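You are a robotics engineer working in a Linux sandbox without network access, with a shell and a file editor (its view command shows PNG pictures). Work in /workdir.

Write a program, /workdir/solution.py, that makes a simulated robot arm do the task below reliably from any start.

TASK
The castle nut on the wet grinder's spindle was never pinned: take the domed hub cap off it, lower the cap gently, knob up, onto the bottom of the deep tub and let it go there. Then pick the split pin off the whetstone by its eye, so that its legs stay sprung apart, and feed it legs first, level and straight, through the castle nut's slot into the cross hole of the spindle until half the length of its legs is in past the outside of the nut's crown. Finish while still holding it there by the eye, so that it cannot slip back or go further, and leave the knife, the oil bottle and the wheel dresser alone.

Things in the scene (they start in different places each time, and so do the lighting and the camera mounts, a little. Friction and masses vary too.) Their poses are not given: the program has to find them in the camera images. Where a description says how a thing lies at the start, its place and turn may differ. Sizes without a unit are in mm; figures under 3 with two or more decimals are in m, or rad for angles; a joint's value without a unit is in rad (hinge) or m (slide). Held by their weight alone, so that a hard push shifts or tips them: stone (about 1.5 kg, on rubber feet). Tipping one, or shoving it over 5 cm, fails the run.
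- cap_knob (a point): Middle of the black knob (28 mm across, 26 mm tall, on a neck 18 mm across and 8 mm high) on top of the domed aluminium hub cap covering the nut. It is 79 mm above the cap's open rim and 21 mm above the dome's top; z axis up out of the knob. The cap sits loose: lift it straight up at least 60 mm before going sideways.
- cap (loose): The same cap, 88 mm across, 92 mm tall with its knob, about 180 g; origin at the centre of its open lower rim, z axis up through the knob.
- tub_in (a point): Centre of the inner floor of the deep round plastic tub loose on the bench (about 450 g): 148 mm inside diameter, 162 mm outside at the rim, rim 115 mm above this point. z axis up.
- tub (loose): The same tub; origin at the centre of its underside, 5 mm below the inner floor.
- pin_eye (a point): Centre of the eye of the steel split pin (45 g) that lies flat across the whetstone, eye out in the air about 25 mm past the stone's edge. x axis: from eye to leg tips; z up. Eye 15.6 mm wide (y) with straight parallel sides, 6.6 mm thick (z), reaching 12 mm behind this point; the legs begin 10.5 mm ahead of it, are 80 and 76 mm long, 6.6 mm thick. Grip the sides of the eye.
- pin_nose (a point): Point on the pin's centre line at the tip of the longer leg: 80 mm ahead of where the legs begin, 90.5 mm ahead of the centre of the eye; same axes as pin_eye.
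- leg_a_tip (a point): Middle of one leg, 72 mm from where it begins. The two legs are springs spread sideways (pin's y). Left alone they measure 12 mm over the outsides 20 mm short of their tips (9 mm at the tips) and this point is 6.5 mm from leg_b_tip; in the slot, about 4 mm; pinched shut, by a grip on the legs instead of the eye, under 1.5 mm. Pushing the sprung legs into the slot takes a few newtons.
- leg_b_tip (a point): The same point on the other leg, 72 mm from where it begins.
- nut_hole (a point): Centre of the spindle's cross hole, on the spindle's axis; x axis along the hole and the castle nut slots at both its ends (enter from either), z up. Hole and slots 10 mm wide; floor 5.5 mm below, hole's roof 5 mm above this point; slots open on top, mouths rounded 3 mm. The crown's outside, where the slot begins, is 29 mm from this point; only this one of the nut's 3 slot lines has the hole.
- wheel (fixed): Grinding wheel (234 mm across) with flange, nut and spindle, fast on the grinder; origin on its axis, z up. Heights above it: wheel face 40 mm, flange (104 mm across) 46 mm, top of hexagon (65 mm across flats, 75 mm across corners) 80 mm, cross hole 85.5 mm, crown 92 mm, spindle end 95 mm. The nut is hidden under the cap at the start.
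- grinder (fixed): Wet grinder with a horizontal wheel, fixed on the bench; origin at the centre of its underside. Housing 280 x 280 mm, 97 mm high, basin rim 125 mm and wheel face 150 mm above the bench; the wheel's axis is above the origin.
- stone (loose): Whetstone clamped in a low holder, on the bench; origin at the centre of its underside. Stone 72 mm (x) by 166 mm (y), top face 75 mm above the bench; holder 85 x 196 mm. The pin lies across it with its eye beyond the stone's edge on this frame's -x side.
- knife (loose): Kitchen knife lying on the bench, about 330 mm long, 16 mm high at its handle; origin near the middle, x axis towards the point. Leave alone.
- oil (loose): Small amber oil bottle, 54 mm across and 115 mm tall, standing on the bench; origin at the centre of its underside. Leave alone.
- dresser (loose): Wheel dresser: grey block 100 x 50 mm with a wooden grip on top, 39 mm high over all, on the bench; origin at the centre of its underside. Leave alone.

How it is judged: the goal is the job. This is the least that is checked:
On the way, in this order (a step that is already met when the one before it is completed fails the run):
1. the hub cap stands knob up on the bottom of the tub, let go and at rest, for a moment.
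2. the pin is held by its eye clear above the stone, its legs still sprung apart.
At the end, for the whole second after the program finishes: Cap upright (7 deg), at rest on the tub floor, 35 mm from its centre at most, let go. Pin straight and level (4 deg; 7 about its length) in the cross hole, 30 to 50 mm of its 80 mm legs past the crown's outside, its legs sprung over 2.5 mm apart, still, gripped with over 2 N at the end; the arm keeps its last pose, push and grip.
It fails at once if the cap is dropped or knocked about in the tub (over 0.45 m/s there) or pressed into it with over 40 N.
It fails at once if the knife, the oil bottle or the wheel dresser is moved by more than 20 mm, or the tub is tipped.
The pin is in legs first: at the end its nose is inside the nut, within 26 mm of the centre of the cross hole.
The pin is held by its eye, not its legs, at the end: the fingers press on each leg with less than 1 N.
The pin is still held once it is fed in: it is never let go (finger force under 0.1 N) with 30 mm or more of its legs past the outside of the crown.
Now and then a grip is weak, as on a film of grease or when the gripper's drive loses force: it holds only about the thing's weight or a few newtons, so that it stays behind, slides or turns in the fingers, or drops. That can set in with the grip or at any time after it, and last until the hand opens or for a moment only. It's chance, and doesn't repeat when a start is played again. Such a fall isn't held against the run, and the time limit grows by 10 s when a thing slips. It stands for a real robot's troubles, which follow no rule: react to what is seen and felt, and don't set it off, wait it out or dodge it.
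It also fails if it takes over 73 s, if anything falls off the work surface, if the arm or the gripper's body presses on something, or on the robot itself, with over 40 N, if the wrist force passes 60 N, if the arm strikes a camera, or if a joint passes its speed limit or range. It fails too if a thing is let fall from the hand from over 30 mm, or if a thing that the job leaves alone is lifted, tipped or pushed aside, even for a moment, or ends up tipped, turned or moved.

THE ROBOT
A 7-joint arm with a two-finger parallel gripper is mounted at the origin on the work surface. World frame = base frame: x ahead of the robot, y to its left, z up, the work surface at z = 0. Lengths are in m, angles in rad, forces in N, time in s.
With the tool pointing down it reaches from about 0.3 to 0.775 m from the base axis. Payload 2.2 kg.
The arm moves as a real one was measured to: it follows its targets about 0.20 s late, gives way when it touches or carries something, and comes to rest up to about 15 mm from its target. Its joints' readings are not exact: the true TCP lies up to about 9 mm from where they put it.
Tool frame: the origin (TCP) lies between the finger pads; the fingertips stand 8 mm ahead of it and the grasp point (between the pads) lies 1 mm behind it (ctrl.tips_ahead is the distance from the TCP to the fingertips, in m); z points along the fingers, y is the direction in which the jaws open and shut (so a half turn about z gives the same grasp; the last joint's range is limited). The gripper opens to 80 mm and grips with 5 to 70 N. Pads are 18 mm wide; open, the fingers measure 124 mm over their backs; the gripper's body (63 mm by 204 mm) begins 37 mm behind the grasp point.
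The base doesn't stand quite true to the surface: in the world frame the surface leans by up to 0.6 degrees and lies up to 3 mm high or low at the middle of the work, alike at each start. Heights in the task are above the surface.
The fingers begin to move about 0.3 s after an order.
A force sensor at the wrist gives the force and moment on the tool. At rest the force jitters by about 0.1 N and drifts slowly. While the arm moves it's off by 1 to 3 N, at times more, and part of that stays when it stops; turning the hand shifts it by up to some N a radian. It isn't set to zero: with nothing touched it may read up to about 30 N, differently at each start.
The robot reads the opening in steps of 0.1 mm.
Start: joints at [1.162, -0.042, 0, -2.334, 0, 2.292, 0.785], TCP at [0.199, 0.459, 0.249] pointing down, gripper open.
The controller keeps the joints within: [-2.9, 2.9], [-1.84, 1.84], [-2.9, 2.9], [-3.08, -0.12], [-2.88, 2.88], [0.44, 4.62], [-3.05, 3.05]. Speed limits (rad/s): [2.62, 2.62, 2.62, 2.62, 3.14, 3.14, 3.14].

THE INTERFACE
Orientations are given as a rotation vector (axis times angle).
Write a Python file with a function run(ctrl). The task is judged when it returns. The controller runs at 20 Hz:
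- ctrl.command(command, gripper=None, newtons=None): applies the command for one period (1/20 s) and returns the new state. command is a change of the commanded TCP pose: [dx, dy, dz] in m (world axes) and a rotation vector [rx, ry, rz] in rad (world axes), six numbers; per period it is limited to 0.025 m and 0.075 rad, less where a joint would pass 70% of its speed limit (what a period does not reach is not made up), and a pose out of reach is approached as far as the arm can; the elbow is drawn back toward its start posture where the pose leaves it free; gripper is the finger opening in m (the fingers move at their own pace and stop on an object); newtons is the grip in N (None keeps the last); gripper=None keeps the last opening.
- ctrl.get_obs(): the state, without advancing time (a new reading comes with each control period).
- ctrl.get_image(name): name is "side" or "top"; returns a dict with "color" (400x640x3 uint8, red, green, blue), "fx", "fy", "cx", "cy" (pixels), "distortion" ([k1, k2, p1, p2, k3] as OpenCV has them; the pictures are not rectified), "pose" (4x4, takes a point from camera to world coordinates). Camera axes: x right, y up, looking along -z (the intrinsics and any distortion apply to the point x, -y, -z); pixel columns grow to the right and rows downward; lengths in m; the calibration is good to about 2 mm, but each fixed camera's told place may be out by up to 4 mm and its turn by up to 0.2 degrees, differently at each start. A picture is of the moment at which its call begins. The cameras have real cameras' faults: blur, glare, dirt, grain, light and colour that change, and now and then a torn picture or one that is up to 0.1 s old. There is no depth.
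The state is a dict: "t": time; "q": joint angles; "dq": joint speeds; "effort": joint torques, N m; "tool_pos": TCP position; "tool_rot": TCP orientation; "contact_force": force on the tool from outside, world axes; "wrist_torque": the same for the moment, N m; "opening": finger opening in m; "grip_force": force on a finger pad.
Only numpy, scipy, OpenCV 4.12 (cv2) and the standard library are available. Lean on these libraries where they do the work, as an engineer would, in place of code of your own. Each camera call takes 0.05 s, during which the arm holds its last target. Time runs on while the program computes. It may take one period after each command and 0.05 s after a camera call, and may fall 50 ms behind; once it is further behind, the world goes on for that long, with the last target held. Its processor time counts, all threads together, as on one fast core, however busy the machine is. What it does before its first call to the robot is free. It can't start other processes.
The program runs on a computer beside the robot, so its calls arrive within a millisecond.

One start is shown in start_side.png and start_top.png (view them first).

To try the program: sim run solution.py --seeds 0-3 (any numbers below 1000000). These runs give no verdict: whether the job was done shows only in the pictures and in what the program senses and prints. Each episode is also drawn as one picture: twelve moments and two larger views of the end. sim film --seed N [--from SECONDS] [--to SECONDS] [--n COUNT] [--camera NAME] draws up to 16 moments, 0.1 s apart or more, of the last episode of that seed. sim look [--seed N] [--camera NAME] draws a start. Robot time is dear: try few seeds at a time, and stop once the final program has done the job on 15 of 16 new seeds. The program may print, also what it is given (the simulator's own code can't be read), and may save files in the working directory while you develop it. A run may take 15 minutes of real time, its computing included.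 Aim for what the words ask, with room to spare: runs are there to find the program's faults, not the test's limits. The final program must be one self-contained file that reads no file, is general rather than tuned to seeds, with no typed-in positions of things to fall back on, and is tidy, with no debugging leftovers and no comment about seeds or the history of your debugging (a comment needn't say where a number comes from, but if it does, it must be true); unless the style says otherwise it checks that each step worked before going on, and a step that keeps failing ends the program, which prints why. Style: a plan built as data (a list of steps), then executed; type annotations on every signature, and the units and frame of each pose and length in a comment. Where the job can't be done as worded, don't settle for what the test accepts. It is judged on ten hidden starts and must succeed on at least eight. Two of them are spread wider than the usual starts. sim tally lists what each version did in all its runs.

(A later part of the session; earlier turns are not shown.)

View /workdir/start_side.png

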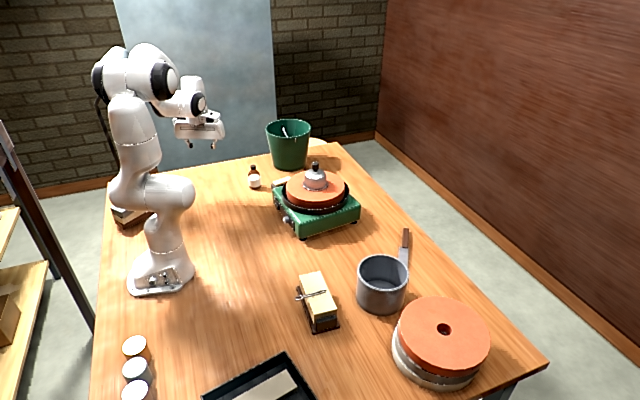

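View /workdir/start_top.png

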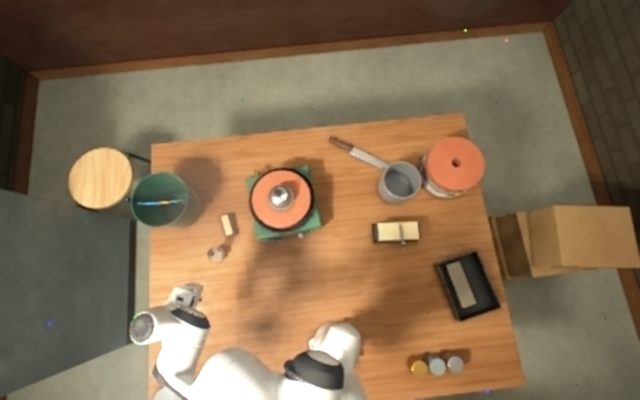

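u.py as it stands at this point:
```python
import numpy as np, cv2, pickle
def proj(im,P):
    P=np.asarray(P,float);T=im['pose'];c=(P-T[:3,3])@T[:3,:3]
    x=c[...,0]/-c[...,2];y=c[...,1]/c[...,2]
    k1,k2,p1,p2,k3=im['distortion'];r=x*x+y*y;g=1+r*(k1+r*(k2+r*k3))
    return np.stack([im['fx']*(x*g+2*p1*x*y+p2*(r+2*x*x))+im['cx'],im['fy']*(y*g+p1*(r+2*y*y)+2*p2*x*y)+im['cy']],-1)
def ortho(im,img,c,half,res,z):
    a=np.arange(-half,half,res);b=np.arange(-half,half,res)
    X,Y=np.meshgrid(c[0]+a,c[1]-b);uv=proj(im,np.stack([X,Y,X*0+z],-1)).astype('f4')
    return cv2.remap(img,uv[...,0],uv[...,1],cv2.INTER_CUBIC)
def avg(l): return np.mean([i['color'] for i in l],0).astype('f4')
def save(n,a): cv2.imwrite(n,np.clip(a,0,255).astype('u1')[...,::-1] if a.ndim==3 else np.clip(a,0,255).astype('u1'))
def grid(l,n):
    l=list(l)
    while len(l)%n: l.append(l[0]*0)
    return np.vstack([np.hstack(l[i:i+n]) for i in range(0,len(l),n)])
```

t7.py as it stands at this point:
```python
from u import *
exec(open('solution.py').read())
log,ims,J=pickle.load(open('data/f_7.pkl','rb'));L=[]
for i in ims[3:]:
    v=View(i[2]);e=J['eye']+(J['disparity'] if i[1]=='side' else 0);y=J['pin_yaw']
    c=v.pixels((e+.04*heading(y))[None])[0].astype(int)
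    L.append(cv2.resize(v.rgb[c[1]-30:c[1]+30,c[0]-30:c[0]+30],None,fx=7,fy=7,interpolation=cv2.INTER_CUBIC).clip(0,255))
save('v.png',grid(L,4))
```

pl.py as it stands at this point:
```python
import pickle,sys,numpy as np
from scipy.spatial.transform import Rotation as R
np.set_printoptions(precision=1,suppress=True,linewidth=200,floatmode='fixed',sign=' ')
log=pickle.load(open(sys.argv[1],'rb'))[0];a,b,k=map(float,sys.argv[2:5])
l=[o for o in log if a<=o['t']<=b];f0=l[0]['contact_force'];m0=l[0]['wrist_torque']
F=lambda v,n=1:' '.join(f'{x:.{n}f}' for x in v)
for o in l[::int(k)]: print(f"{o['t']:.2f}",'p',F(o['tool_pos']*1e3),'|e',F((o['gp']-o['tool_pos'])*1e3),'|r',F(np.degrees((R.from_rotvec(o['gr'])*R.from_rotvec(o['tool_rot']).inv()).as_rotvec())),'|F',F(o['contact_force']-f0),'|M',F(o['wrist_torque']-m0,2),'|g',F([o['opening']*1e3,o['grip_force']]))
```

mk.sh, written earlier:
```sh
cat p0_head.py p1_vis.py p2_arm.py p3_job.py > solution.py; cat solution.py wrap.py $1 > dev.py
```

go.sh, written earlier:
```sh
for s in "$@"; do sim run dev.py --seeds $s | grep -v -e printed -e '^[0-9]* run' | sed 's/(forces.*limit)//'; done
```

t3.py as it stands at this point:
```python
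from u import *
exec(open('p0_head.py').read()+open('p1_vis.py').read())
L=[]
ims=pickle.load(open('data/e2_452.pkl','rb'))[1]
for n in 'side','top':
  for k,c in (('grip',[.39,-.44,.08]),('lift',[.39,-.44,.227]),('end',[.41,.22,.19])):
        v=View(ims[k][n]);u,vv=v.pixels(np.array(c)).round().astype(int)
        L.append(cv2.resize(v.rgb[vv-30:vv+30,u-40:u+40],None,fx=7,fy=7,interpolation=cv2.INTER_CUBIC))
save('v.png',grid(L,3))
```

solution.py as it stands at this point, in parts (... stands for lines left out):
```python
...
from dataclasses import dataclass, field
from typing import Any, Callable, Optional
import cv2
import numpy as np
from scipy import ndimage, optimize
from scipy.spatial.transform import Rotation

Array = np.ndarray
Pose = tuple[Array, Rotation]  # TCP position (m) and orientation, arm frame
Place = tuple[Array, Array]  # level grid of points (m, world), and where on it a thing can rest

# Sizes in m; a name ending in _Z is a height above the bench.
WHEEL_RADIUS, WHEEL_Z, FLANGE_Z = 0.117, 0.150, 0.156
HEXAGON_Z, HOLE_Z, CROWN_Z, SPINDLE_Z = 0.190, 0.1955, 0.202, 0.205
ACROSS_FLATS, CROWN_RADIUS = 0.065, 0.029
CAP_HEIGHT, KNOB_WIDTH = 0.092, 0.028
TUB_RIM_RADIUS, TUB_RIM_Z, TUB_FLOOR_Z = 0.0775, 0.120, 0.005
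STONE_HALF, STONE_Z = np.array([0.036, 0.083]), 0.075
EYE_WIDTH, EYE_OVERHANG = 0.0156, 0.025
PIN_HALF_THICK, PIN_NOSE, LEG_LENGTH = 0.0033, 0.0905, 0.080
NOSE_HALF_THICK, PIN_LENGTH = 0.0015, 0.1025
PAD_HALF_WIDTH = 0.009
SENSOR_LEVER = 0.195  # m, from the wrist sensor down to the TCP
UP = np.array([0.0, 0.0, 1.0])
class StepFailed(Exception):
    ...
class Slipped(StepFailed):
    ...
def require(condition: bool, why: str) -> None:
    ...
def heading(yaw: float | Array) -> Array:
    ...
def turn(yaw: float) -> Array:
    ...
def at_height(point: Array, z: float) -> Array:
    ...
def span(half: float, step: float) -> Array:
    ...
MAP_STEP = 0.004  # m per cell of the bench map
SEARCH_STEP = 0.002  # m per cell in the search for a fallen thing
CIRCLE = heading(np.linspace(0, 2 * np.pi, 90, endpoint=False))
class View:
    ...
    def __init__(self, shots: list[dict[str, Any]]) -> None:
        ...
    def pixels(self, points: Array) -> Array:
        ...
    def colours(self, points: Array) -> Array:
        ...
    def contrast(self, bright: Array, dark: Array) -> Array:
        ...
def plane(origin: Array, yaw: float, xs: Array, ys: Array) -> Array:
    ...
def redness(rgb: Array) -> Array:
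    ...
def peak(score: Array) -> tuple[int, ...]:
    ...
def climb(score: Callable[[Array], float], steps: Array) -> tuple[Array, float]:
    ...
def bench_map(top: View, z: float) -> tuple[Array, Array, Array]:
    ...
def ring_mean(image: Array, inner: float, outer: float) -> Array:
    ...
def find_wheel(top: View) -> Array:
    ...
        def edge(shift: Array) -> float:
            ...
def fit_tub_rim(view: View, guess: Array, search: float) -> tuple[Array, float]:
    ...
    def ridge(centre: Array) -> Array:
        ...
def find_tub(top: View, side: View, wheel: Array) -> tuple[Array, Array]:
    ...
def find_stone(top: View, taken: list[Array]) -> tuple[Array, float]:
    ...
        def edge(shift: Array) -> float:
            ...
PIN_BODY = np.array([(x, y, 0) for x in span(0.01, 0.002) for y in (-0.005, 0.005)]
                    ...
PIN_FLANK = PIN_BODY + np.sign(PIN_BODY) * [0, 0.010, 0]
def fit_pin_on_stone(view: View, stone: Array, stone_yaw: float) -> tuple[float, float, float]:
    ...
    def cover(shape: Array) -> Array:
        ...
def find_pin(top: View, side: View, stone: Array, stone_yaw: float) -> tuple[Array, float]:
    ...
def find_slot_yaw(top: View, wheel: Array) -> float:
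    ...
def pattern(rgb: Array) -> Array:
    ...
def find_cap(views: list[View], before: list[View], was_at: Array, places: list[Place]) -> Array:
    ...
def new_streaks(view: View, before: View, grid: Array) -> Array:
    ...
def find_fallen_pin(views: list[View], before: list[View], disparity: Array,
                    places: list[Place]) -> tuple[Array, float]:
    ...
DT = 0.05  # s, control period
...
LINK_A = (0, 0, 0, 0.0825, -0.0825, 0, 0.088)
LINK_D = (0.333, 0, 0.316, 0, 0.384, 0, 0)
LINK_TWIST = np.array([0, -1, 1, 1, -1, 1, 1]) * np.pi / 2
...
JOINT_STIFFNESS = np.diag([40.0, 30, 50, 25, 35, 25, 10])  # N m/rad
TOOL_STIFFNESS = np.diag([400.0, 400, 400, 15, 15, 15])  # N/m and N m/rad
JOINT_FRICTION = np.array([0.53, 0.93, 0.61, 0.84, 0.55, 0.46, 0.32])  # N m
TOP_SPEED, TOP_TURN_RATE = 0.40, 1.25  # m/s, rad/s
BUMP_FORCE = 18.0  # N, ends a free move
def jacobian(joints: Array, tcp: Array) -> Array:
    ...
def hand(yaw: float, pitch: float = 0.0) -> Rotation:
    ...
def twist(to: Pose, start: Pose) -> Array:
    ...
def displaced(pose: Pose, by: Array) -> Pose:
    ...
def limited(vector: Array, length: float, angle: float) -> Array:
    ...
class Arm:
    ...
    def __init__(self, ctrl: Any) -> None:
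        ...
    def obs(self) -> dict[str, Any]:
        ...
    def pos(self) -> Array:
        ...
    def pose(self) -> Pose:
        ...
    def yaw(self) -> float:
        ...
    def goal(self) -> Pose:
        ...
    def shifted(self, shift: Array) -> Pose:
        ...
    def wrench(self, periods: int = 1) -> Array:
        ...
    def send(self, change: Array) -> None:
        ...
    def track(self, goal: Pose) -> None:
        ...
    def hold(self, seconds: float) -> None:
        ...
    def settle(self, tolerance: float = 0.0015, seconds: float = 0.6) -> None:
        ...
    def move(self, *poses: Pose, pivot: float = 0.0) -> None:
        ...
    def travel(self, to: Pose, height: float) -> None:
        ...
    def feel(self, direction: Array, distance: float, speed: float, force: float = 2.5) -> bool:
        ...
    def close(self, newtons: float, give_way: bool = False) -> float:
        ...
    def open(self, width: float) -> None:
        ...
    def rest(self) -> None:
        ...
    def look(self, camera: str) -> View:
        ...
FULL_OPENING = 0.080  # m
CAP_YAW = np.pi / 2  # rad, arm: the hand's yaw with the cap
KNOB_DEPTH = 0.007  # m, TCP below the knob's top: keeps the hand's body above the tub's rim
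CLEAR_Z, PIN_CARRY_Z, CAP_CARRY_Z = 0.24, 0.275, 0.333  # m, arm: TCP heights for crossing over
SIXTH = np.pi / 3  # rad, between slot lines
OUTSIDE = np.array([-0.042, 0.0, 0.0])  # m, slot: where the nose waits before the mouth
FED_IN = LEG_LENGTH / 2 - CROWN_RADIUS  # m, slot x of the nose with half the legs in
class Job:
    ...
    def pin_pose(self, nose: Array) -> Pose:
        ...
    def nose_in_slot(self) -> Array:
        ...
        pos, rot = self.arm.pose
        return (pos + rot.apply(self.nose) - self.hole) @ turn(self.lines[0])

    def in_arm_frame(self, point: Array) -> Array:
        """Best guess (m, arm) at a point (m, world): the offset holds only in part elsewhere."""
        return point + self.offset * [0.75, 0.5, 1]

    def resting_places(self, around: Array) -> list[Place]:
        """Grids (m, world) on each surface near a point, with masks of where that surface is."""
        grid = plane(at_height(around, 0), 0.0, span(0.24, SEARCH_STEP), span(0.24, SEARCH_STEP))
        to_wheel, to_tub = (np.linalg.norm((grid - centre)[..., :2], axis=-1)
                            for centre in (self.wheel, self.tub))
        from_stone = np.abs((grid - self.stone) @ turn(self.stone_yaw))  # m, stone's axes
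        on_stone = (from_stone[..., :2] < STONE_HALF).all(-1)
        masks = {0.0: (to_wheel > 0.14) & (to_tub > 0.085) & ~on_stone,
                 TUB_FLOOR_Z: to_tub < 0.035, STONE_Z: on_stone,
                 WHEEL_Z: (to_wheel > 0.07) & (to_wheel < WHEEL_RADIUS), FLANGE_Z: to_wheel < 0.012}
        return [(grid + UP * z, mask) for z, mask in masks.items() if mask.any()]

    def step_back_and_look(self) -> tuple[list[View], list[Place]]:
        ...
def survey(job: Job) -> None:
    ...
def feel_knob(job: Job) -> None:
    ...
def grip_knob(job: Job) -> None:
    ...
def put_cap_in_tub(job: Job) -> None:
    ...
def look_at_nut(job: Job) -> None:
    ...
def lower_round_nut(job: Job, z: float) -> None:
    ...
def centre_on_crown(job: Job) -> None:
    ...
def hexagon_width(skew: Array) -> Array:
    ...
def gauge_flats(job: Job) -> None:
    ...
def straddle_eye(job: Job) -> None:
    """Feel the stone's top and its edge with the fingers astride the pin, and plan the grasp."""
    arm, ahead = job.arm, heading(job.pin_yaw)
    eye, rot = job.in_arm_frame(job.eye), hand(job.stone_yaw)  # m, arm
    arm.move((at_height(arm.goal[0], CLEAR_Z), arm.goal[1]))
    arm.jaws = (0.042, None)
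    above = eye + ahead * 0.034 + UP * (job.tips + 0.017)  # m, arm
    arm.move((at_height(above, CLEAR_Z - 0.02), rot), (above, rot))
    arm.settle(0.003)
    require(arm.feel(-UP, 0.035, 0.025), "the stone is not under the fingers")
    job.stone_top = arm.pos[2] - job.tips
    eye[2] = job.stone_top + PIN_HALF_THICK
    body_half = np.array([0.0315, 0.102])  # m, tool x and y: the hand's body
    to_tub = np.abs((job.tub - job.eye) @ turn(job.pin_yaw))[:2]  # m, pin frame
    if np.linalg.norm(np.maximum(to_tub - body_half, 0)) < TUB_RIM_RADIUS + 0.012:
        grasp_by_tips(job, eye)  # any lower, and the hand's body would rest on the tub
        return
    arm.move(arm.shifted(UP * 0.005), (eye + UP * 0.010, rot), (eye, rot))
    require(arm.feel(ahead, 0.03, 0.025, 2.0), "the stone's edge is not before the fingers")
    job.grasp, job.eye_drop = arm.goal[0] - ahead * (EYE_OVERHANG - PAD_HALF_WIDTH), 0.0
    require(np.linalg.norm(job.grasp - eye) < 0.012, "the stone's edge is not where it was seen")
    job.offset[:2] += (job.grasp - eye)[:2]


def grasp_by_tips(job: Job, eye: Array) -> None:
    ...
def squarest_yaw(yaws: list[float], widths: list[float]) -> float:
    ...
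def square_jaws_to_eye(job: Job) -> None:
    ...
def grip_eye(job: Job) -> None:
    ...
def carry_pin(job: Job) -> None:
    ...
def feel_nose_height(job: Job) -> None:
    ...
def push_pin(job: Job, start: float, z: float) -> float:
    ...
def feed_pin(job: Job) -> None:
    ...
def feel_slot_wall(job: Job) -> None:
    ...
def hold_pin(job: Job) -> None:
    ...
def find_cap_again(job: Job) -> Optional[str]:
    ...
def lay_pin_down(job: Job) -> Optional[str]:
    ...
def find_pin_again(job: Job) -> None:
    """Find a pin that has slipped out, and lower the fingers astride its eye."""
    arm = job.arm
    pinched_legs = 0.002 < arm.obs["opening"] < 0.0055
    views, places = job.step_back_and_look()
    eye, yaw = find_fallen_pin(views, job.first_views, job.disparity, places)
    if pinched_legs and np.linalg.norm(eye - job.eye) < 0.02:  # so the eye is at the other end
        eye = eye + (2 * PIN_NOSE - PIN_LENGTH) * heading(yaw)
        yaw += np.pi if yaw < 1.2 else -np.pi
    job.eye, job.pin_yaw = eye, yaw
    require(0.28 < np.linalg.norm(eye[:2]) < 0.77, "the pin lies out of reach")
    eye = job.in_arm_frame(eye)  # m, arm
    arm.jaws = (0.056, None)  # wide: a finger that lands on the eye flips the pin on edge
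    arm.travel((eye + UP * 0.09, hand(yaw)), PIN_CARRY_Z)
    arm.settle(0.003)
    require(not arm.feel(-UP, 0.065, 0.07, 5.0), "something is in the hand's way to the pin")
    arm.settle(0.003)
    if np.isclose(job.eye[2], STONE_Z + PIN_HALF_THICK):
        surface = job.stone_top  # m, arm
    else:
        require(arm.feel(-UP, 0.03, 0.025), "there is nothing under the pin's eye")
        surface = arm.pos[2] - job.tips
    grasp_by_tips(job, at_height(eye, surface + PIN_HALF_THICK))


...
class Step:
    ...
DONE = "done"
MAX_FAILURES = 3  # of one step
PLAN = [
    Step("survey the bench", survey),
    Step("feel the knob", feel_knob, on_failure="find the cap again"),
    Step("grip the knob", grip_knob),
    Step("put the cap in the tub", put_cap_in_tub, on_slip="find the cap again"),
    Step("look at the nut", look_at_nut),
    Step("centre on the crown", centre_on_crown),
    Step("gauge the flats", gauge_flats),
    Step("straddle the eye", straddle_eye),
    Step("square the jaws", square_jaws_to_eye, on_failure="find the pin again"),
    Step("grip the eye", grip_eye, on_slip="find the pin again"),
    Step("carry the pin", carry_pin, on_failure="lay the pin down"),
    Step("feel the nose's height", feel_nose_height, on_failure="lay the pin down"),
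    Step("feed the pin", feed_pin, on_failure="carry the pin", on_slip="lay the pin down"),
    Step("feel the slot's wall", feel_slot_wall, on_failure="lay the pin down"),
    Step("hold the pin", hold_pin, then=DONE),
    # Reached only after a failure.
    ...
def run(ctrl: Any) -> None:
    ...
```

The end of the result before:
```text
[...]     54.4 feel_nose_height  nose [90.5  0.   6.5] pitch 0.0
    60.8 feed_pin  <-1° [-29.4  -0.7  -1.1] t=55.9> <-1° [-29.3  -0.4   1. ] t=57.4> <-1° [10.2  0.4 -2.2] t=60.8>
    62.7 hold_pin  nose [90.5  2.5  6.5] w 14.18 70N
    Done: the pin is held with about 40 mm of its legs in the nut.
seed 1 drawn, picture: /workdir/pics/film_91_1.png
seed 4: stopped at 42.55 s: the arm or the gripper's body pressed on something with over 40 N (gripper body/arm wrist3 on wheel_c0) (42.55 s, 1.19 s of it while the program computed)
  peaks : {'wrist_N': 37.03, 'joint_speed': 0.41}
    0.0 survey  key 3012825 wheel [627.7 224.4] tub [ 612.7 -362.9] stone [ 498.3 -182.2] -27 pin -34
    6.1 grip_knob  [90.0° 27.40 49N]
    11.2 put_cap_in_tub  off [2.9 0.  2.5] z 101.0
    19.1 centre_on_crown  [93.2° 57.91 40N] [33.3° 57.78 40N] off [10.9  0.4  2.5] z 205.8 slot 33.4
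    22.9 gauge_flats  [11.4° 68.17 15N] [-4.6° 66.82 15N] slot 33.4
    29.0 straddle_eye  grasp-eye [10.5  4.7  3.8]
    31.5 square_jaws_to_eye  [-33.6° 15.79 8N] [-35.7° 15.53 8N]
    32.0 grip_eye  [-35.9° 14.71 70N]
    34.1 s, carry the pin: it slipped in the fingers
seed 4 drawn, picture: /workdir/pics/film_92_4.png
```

```bash
cd /workdir && cp data/r_3012825.pkl data/f_8.pkl; cat > t7.py <<'E'
from u import *
exec(open('solution.py').read())
log,ims,J=pickle.load(open('data/f_8.pkl','rb'));L=[];print(J['eye'],np.degrees(J['pin_yaw']),J['wheel'],log[-1]['tool_pos'])
for i in ims[3:]:
    v=View(i[2]);e=J['eye']+(J['disparity'] if i[1]=='side' else 0);y=J['pin_yaw']
    c=v.pixels((e+.04*heading(y))[None])[0].astype(int)
    L.append(cv2.resize(v.rgb[c[1]-60:c[1]+60,c[0]-60:c[0]+60],None,fx=5,fy=5,interpolation=cv2.INTER_CUBIC).clip(0,255))
save('v.png',grid(L,2))
E
python3 t7.py
```

View /workdir/v.png

```text
[0.49832956 0.09247074 0.0033    ] -8.0 [0.62771805 0.22440195 0.15      ] [0.50569669 0.09129021 0.11428674]
```

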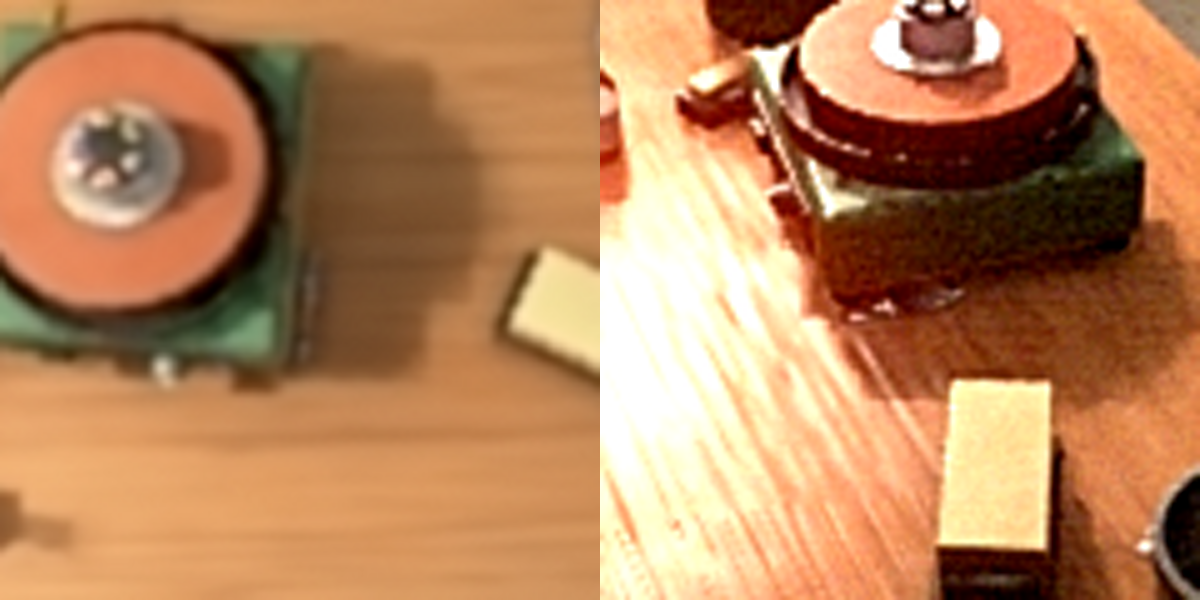

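```bash
cd /workdir && python3 - <<'E'
s=open('p3_job.py').read()
def rep(a,b):
    global s
    assert s.count(a)==1,a
    s=s.replace(a,b)
rep("""    body_half = np.array([0.0315, 0.102])  # m, tool x and y: the hand's body
    to_tub = np.abs((job.tub - job.eye) @ turn(job.pin_yaw))[:2]  # m, pin frame
    if np.linalg.norm(np.maximum(to_tub - body_half, 0)) < TUB_RIM_RADIUS + 0.012:
""","""    if job.room_for_hand(job.tub) < TUB_RIM_RADIUS + 0.012:
""")
rep("""    def resting_places(""",'''    def room_for_hand(self, point: Array) -> float:
        """Level distance (m) from a point (m, world) to the hand's body as it grips the eye."""
        body_half = np.array([0.0315, 0.102])  # m, tool x and y
        away = np.abs((point - self.eye) @ turn(self.pin_yaw))[:2]  # m, pin frame
        return np.linalg.norm(np.maximum(away - body_half, 0))

    def resting_places(''')
rep("""    eye = job.in_arm_frame(eye)  # m, arm
    arm.jaws = (0.056""","""    require(eye[2] > WHEEL_Z or job.room_for_hand(job.wheel) > HOUSING_HALF,
            "the pin lies too near the grinder for the hand")
    require(eye[2] > STONE_Z or job.room_for_hand(job.tub) > TUB_RIM_RADIUS + 0.005,
            "the pin lies too near the tub for the hand")
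    eye = job.in_arm_frame(eye)  # m, arm
    arm.jaws = (0.056""")
rep("to_wheel > 0.14)","to_wheel > HOUSING_HALF)")
rep("eye + UP * 0.09, hand","eye + UP * 0.11, hand")
rep("arm.feel(-UP, 0.065, 0.07, 5.0)","arm.feel(-UP, 0.085, 0.07, 5.0)")
open('p3_job.py','w').write(s)
s=open('p0_head.py').read()
rep("WHEEL_RADIUS, WHEEL_Z, FLANGE_Z = 0.117,","HOUSING_HALF, WHEEL_RADIUS, WHEEL_Z, FLANGE_Z = 0.140, 0.117,")
open('p0_head.py','w').write(s)
E
sh mk.sh; awk 'length>100' solution.py
python3 - <<'E'
import ast,re
src=open('/workdir/solution.py').read();t=ast.parse(src)
for n in ast.walk(t):
    if isinstance(n,ast.FunctionDef):
        if n.returns is None or any(a.annotation is None and a.arg!='self' for a in n.args.args+n.args.kwonlyargs): print('ann',n.name)
names={n.name for n in ast.walk(t) if isinstance(n,(ast.FunctionDef,ast.ClassDef))}|{n.id for n in ast.walk(t) if isinstance(n,ast.Name) and isinstance(n.ctx,ast.Store)}
print([n for n in names if len(re.findall(r'\b'+n+r'\b',src))<2])
E
sim run solution.py --seeds 300-303
```

```text
['run']
seed 300: ran (59.18 s, 0.23 s of it while the program computed)
  peaks (forces smoothed over 0.04 s; joint_speed as a share of its limit): {'wrist_N': 11.87, 'joint_speed': 0.56}
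  printed:
    35.3 s, feel the nose's height: the pin droops in the fingers
    45.4 s, grip the eye: the grip on the eye is weak
    Done: the pin is held with about 40 mm of its legs in the nut.
seed 301: ran (42.09 s, 0.24 s of it while the program computed)
  peaks (forces smoothed over 0.04 s; joint_speed as a share of its limit): {'wrist_N': 12.82, 'joint_speed': 0.41}
  printed:
    Done: the pin is held with about 40 mm of its legs in the nut.
seed 302: ran (49.63 s, 0.23 s of it while the program computed)
  peaks (forces smoothed over 0.04 s; joint_speed as a share of its limit): {'wrist_N': 13.11, 'joint_speed': 0.51}
  printed:
    Done: the pin is held with about 40 mm of its legs in the nut.
seed 303: ran (44.17 s, 0.22 s of it while the program computed)
  peaks (forces smoothed over 0.04 s; joint_speed as a share of its limit): {'wrist_N': 11.43, 'joint_speed': 0.54}
  printed:
    Done: the pin is held with about 40 mm of its legs in the nut.
seed 300 drawn, picture: /workdir/pics/film_96_300.png
seed 301 drawn, picture: /workdir/pics/film_96_301.png
seed 302 drawn, picture: /workdir/pics/film_96_302.png
seed 303 drawn, picture: /workdir/pics/film_96_303.png
4 run
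```

View /workdir/pics/film_96_300.png

```bash
cd /workdir && sim tally | tail -3; cat ends.py
```

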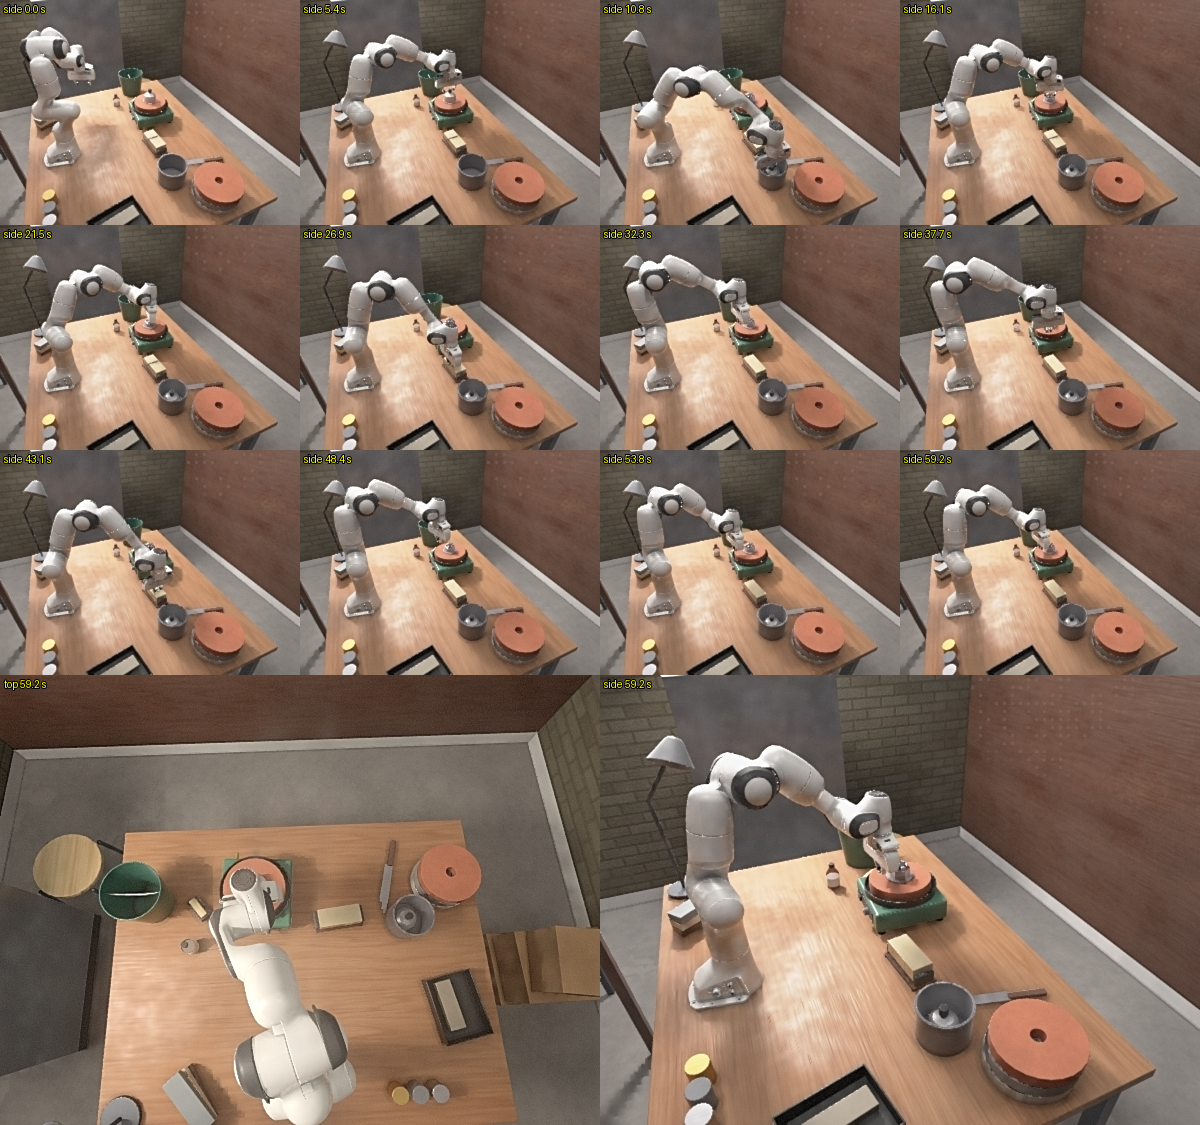

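```text
version 23, dev.py: 1 runs, on seeds 1; peak wrist force 17 N, highest fall 202 mm, largest shift of a thing to be left alone 0 mm
version 24, dev.py: 2 runs, on seeds 1,4; peak wrist force 37 N, highest fall 188 mm, largest shift of a thing to be left alone 2 mm
version 25, solution.py as it stands: 4 runs, on seeds 300-303; peak wrist force 13 N, highest fall 1 mm, largest shift of a thing to be left alone 2 mm
from u import *
import sys
exec(open('solution.py').read())
L=[]
for k in sys.argv[1:]:
    log,ims,J=pickle.load(open(f'data/r_{k}.pkl','rb'))
    for n,cam,shots,o in ims[-2:]:
        v=View(shots);u,vv=v.pixels(J['wheel']+[-.03,0,.045]).round().astype(int)
        L.append(cv2.resize(v.rgb[vv-25:vv+25,u-32:u+32],None,fx=5,fy=5,interpolation=cv2.INTER_CUBIC))
    u,vv=v.pixels(J['tub']+[0,0,.08]).round().astype(int);L.append(cv2.resize(v.rgb[vv-25:vv+25,u-32:u+32],None,fx=5,fy=5,interpolation=cv2.INTER_CUBIC))
save('v.png',grid(L,6))
```

```bash
cd /workdir && for s in 304-307 308-311; do sim run solution.py --seeds $s | grep -v -e printed -e drawn | sed 's/(forces.*limit)//'; done
```

```text
seed 304: ran (59.52 s, 0.27 s of it while the program computed)
  peaks : {'wrist_N': 13.66, 'joint_speed': 0.63}
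    31.1 s, grip the eye: the grip on the eye is weak
    37.0 s, feel the nose's height: the pin droops in the fingers
    Done: the pin is held with about 40 mm of its legs in the nut.
seed 305: ran (44.2 s, 0.25 s of it while the program computed)
  peaks : {'wrist_N': 11.45, 'joint_speed': 0.44}
    Done: the pin is held with about 40 mm of its legs in the nut.
seed 306: ran (57.61 s, 0.26 s of it while the program computed)
  peaks : {'wrist_N': 15.27, 'joint_speed': 0.56}
    34.5 s, feel the nose's height: the pin droops in the fingers
    Done: the pin is held with about 40 mm of its legs in the nut.
seed 307: ran (58.66 s, 0.26 s of it while the program computed)
  peaks : {'wrist_N': 12.3, 'joint_speed': 0.58}
    35.5 s, feel the nose's height: the pin droops in the fingers
    Done: the pin is held with about 40 mm of its legs in the nut.
4 run
seed 308: ran (50.91 s, 0.26 s of it while the program computed)
  peaks : {'wrist_N': 11.36, 'joint_speed': 0.5}
    Done: the pin is held with about 40 mm of its legs in the nut.
seed 309: ran (46.96 s, 0.26 s of it while the program computed)
  peaks : {'wrist_N': 10.35, 'joint_speed': 0.41}
    Done: the pin is held with about 40 mm of its legs in the nut.
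seed 310: ran (42.32 s, 0.27 s of it while the program computed)
  peaks : {'wrist_N': 11.46, 'joint_speed': 0.43}
    Done: the pin is held with about 40 mm of its legs in the nut.
seed 311: ran (44.53 s, 0.28 s of it while the program computed)
  peaks : {'wrist_N': 14.13, 'joint_speed': 0.41}
    Done: the pin is held with about 40 mm of its legs in the nut.
4 run
```

```bash
cd /workdir && sh go.sh 306; f=data/$(ls -t data|head -1); python3 pl.py $f 32.8 35 1
```

```text
seed 306: ran (43.23 s, 0.28 s of it while the program computed)
  peaks : {'wrist_N': 12.02, 'joint_speed': 0.42}
    0.0 survey  key 3073510 wheel [468.6 130.8] tub [ 468.1 -354.8] stone [ 570.2 -157.2] -12 pin -17
    6.0 grip_knob  [90.0° 27.13 50N]
    10.9 put_cap_in_tub  off [2.4 0.  1.4] z 96.0
    18.6 centre_on_crown  [95.3° 57.91 40N] [35.3° 57.91 40N] off [ 7.3 -1.   1.4] z 204.4 slot 35.5
    22.4 gauge_flats  [13.6° 68.58 16N] [-2.5° 66.42 15N] slot 35.5
    27.2 straddle_eye  grasp-eye [ 5.4  1.1 10.3]
    29.5 square_jaws_to_eye  [-16.6° 15.66 8N] [-18.1° 15.53 8N]
    30.0 grip_eye  [-18.1° 14.45 70N]
    36.3 feel_nose_height  nose [90.5  0.   7.5] pitch 0.6
    39.7 feed_pin  <-27° [10.4  0.4 -0.2] t=39.7>
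    41.6 hold_pin  nose [90.5  1.   7.5] w 14.45 70N
    Done: the pin is held with about 40 mm of its legs in the nut.
seed 306 drawn, picture: /workdir/pics/film_105_306.png
32.83 p 387.9 173.5 267.5 |e 2.2 0.4 1.8 |r 0.1 -0.4 0.1 |F 0.0 0.0 0.0 |M 0.00 0.00 0.00 |g 14.4 69.9
32.88 p 388.7 173.0 265.5 |e 1.3 0.8 1.3 |r 0.2 -0.1 0.1 |F -0.1 -0.1 0.5 |M -0.00 -0.07 -0.00 |g 14.4 69.9
32.92 p 389.7 172.9 263.6 |e 0.3 1.0 0.7 |r 0.2 0.0 0.1 |F 0.3 -0.6 0.3 |M -0.02 -0.12 0.00 |g 14.4 69.9
32.98 p 389.9 172.9 261.4 |e 0.1 1.0 0.4 |r 0.0 0.0 0.1 |F 1.0 0.4 0.9 |M 0.01 -0.14 0.00 |g 14.4 69.9
33.02 p 389.2 172.6 258.7 |e 0.8 1.2 0.6 |r 0.0 -0.2 0.1 |F -0.6 0.8 0.4 |M 0.03 -0.05 0.00 |g 14.4 69.9
33.08 p 388.5 172.2 255.8 |e 1.5 1.6 1.0 |r 0.1 -0.4 0.1 |F -0.5 0.9 -0.6 |M -0.01 0.00 -0.01 |g 14.4 69.9
33.12 p 388.8 172.0 253.1 |e 1.2 1.9 1.1 |r 0.3 -0.2 0.1 |F -1.1 0.1 -0.0 |M -0.03 -0.01 -0.00 |g 14.4 69.9
33.17 p 389.8 172.3 250.8 |e 0.2 1.6 1.0 |r 0.2 0.1 0.1 |F -1.3 -0.4 0.9 |M -0.00 -0.11 0.01 |g 14.4 69.9
33.23 p 390.2 172.8 248.6 |e -0.2 1.0 0.7 |r 0.1 0.2 0.1 |F -0.3 0.1 1.6 |M 0.06 -0.14 -0.01 |g 14.4 69.9
33.27 p 389.5 172.9 246.1 |e 0.5 1.0 0.7 |r 0.1 -0.1 0.1 |F -0.3 0.5 1.2 |M 0.03 -0.10 0.01 |g 14.4 69.9
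33.33 p 388.4 172.7 243.5 |e 1.6 1.2 0.8 |r 0.1 -0.4 0.1 |F -0.2 -0.3 0.5 |M 0.01 0.02 -0.01 |g 14.4 69.9
33.38 p 388.4 172.4 241.0 |e 1.7 1.5 0.8 |r 0.1 -0.4 0.1 |F -0.3 -0.1 0.9 |M -0.03 0.04 -0.01 |g 14.4 69.9
33.42 p 389.7 172.6 238.8 |e 0.4 1.3 0.5 |r 0.1 0.0 0.1 |F 0.1 -0.1 0.1 |M 0.00 -0.07 -0.00 |g 14.4 69.9
33.48 p 390.8 172.9 236.5 |e -0.7 1.0 0.3 |r 0.0 0.4 0.1 |F 0.6 0.5 -0.8 |M 0.02 -0.19 0.01 |g 14.4 69.9
33.52 p 390.1 172.9 233.8 |e -0.1 0.9 0.5 |r 0.0 0.2 0.1 |F 0.5 0.1 0.3 |M 0.00 -0.04 0.01 |g 14.4 69.9
33.58 p 388.7 172.8 230.8 |e 1.3 1.1 0.9 |r 0.1 -0.3 0.1 |F 0.2 0.3 1.3 |M 0.01 -0.06 0.00 |g 14.4 69.9
33.62 p 387.8 172.6 228.1 |e 2.2 1.3 1.1 |r 0.1 -0.5 0.1 |F -1.0 -0.3 0.2 |M -0.01 0.11 -0.01 |g 14.4 69.9
33.67 p 389.2 172.7 226.1 |e 0.9 1.2 0.7 |r 0.1 -0.1 0.1 |F -0.3 0.0 0.5 |M 0.00 -0.06 0.01 |g 14.4 69.9
33.73 p 390.8 172.9 224.3 |e -0.8 1.0 -0.0 |r 0.0 0.4 0.1 |F -0.2 -0.3 -0.2 |M 0.05 -0.21 0.01 |g 14.4 69.9
33.77 p 390.9 172.8 223.6 |e -0.9 1.0 0.7 |r 0.0 0.3 0.1 |F -0.3 -0.4 0.4 |M -0.05 -0.08 0.03 |g 14.4 69.9
33.83 p 390.1 172.6 223.2 |e -0.1 1.2 1.0 |r 0.0 0.1 0.1 |F -0.1 -0.2 0.1 |M -0.03 -0.03 0.00 |g 14.4 69.9
33.88 p 389.2 172.7 222.8 |e 0.8 1.2 1.5 |r 0.1 -0.2 0.1 |F -1.2 -0.4 -0.3 |M -0.07 0.10 -0.01 |g 14.4 69.9
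33.92 p 389.1 173.0 222.8 |e 0.9 0.9 1.0 |r 0.0 -0.2 0.0 |F -0.4 0.2 0.3 |M 0.00 -0.05 -0.00 |g 14.4 69.9
33.98 p 389.0 173.3 222.9 |e 1.0 0.6 0.4 |r -0.0 -0.2 0.0 |F -0.5 0.2 -0.1 |M 0.02 -0.05 -0.00 |g 14.4 69.9
34.02 p 389.2 173.5 222.9 |e 0.8 0.4 -0.1 |r -0.1 -0.2 0.0 |F -0.1 0.1 0.6 |M 0.03 -0.12 -0.01 |g 14.4 69.9
34.08 p 389.1 173.5 222.6 |e 0.9 0.4 -0.4 |r -0.1 -0.2 0.0 |F -0.3 -0.1 0.5 |M 0.01 -0.08 0.01 |g 14.4 69.9
34.12 p 389.0 173.5 222.0 |e 1.1 0.4 -0.2 |r -0.1 -0.3 0.0 |F -0.1 0.2 0.4 |M 0.02 -0.07 -0.00 |g 14.4 69.9
34.17 p 389.0 173.4 221.3 |e 1.1 0.5 0.0 |r 0.0 -0.3 0.0 |F -0.7 -0.0 0.1 |M -0.00 -0.03 0.00 |g 14.4 69.9
34.23 p 389.3 173.5 220.7 |e 0.7 0.4 0.1 |r 0.1 -0.2 0.0 |F -0.1 -0.0 0.3 |M 0.01 -0.08 0.00 |g 14.4 69.9
34.27 p 389.8 173.7 220.2 |e 0.2 0.2 0.0 |r 0.1 -0.1 0.0 |F 0.1 -0.1 -0.1 |M 0.00 -0.07 0.00 |g 14.4 69.9
34.33 p 390.1 173.8 219.9 |e -0.0 0.1 -0.1 |r 0.0 -0.1 0.0 |F -0.1 0.2 0.4 |M 0.03 -0.10 0.01 |g 14.4 69.9
34.38 p 390.0 173.7 219.4 |e 0.1 0.2 -0.1 |r 0.0 -0.2 0.0 |F -0.3 0.2 0.7 |M 0.01 -0.08 -0.00 |g 14.4 69.9
34.42 p 389.7 173.3 218.8 |e 0.3 0.5 0.0 |r 0.0 -0.2 0.0 |F -0.2 -0.1 0.3 |M 0.01 -0.06 0.01 |g 14.4 69.9
34.48 p 389.6 173.0 218.1 |e 0.4 0.9 0.1 |r 0.1 -0.2 0.0 |F -0.7 -0.0 0.6 |M -0.02 -0.04 -0.00 |g 14.4 69.9
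34.52 p 389.8 173.0 217.6 |e 0.2 0.8 0.2 |r 0.1 -0.0 0.0 |F -0.2 -0.5 0.6 |M -0.01 -0.07 0.01 |g 14.4 69.9
34.58 p 389.8 173.3 217.1 |e 0.2 0.6 0.2 |r 0.0 0.0 0.0 |F -0.3 -0.3 0.2 |M 0.02 -0.08 0.00 |g 14.4 69.9
34.62 p 389.6 173.5 216.6 |e 0.5 0.4 0.1 |r 0.0 -0.0 0.0 |F -0.4 -0.1 -0.1 |M 0.01 -0.07 -0.00 |g 14.4 69.9
34.67 p 389.3 173.6 216.2 |e 0.7 0.3 0.1 |r 0.0 -0.1 0.0 |F -0.8 0.2 0.2 |M 0.02 -0.06 0.00 |g 14.4 69.9
34.73 p 389.3 173.6 215.7 |e 0.8 0.3 0.0 |r 0.0 -0.2 0.0 |F -0.7 0.1 0.3 |M 0.01 -0.03 0.00 |g 14.4 69.9
34.77 p 389.6 173.6 215.3 |e 0.5 0.3 -0.1 |r -0.0 -0.1 0.0 |F -0.5 -0.1 0.5 |M 0.02 -0.08 0.00 |g 14.4 69.9
34.83 p 389.8 173.5 214.9 |e 0.2 0.4 -0.1 |r -0.0 0.0 0.1 |F -0.7 0.1 0.7 |M 0.01 -0.08 0.01 |g 14.4 69.9
34.88 p 389.7 173.4 214.3 |e 0.3 0.4 -0.0 |r 0.0 -0.0 0.0 |F -0.3 0.3 0.9 |M 0.01 -0.09 0.01 |g 14.4 69.9
34.92 p 389.5 173.4 213.7 |e 0.6 0.5 0.1 |r 0.0 -0.1 0.0 |F -0.3 -0.1 0.9 |M -0.01 -0.13 0.01 |g 14.4 69.9
34.98 p 389.4 173.5 213.3 |e 0.6 0.3 -0.1 |r 0.0 -0.1 0.0 |F -0.6 0.3 1.3 |M -0.00 -0.05 0.00 |g 14.4 69.9
```

```bash
cd /workdir && cat > nh.py <<'E'
import pickle,glob,os,numpy as np,cv2
from scipy.spatial.transform import Rotation as R
from u import *
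fs=sorted(glob.glob('data/r_*.pkl'),key=os.path.getmtime)[::-1][:18];L=[]
for f in fs:
    log=pickle.load(open(f,'rb'))[0]
    i=[k for k,o in enumerate(log) if o['step']=='feel_nose_height']
    if not i: continue
    l=log[i[0]-10:i[0]+45];im=np.full((220,400,3),255,np.uint8)
    F=np.array([o['contact_force'] for o in l]);M=np.array([o['wrist_torque'] for o in l]);z=np.array([o['tool_pos'][2] for o in l])
    y=R.from_rotvec(l[10]['tool_rot']).apply([0,1,0]);m=M@y/.09
    for v in range(-1,4): cv2.line(im,(0,160-40*v),(400,160-40*v),(200,200,200) if v else (0,0,0))
    cv2.line(im,(70,0),(70,220),(200,200,200))
    for s,c in((m-np.median(m[10:22]),(150,150,255)),((z-z[10])*200+3,(0,160,0)),(F[:,2]-np.median(F[10:22,2]),(255,0,0))):
        cv2.polylines(im,[np.c_[np.arange(len(s))*7,160-40*s].astype(np.int32)],False,c,1,cv2.LINE_AA)
    L.append(im)
save('v.png',grid(L[:16],4))
E
python3 nh.py
```

View /workdir/v.png

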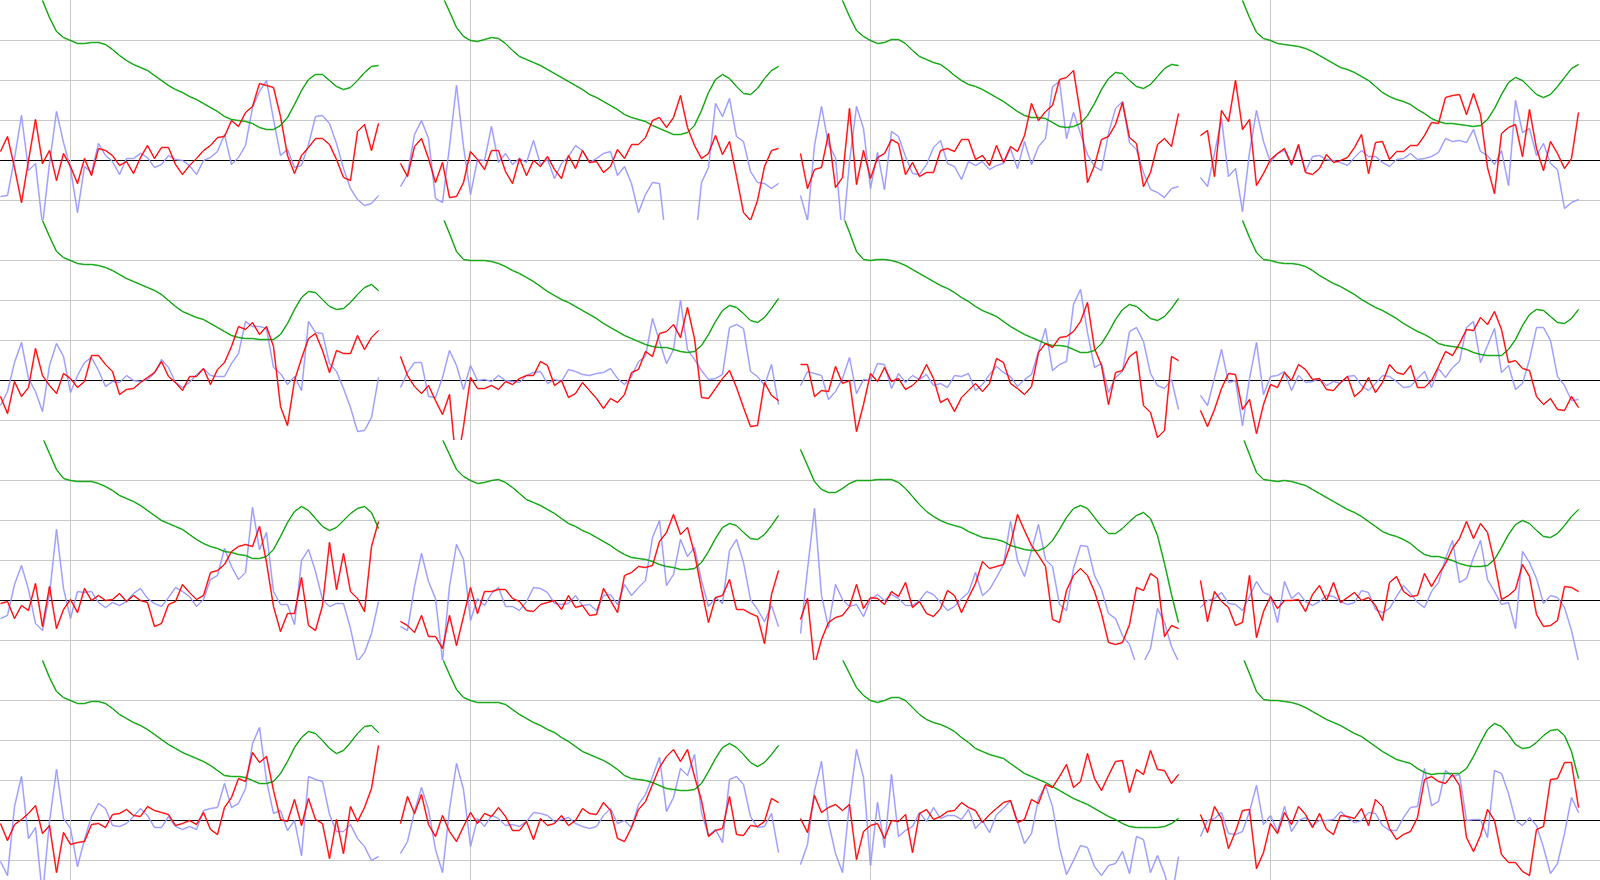

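```bash
cd /workdir && sim film --seed 307 --from 32.3 --to 34.4 --n 4 --camera side; sim film --seed 300 --from 32.1 --to 34.2 --n 4 --camera side;  sim film --seed 304 --from 33.8 --to 35.9 --n 4 --camera side; python3 -c "
import glob,cv2
for f in glob.glob('pics/part_*_30*.png'): print(f,cv2.imread(f).shape)"
```

```text
picture: /workdir/pics/part_7_307.png
picture: /workdir/pics/part_8_300.png
picture: /workdir/pics/part_9_304.png
pics/part_9_304.png (900, 1200, 3)
pics/part_8_300.png (900, 1200, 3)
pics/part_7_307.png (900, 1200, 3)
```

View /workdir/pics/part_7_307.png

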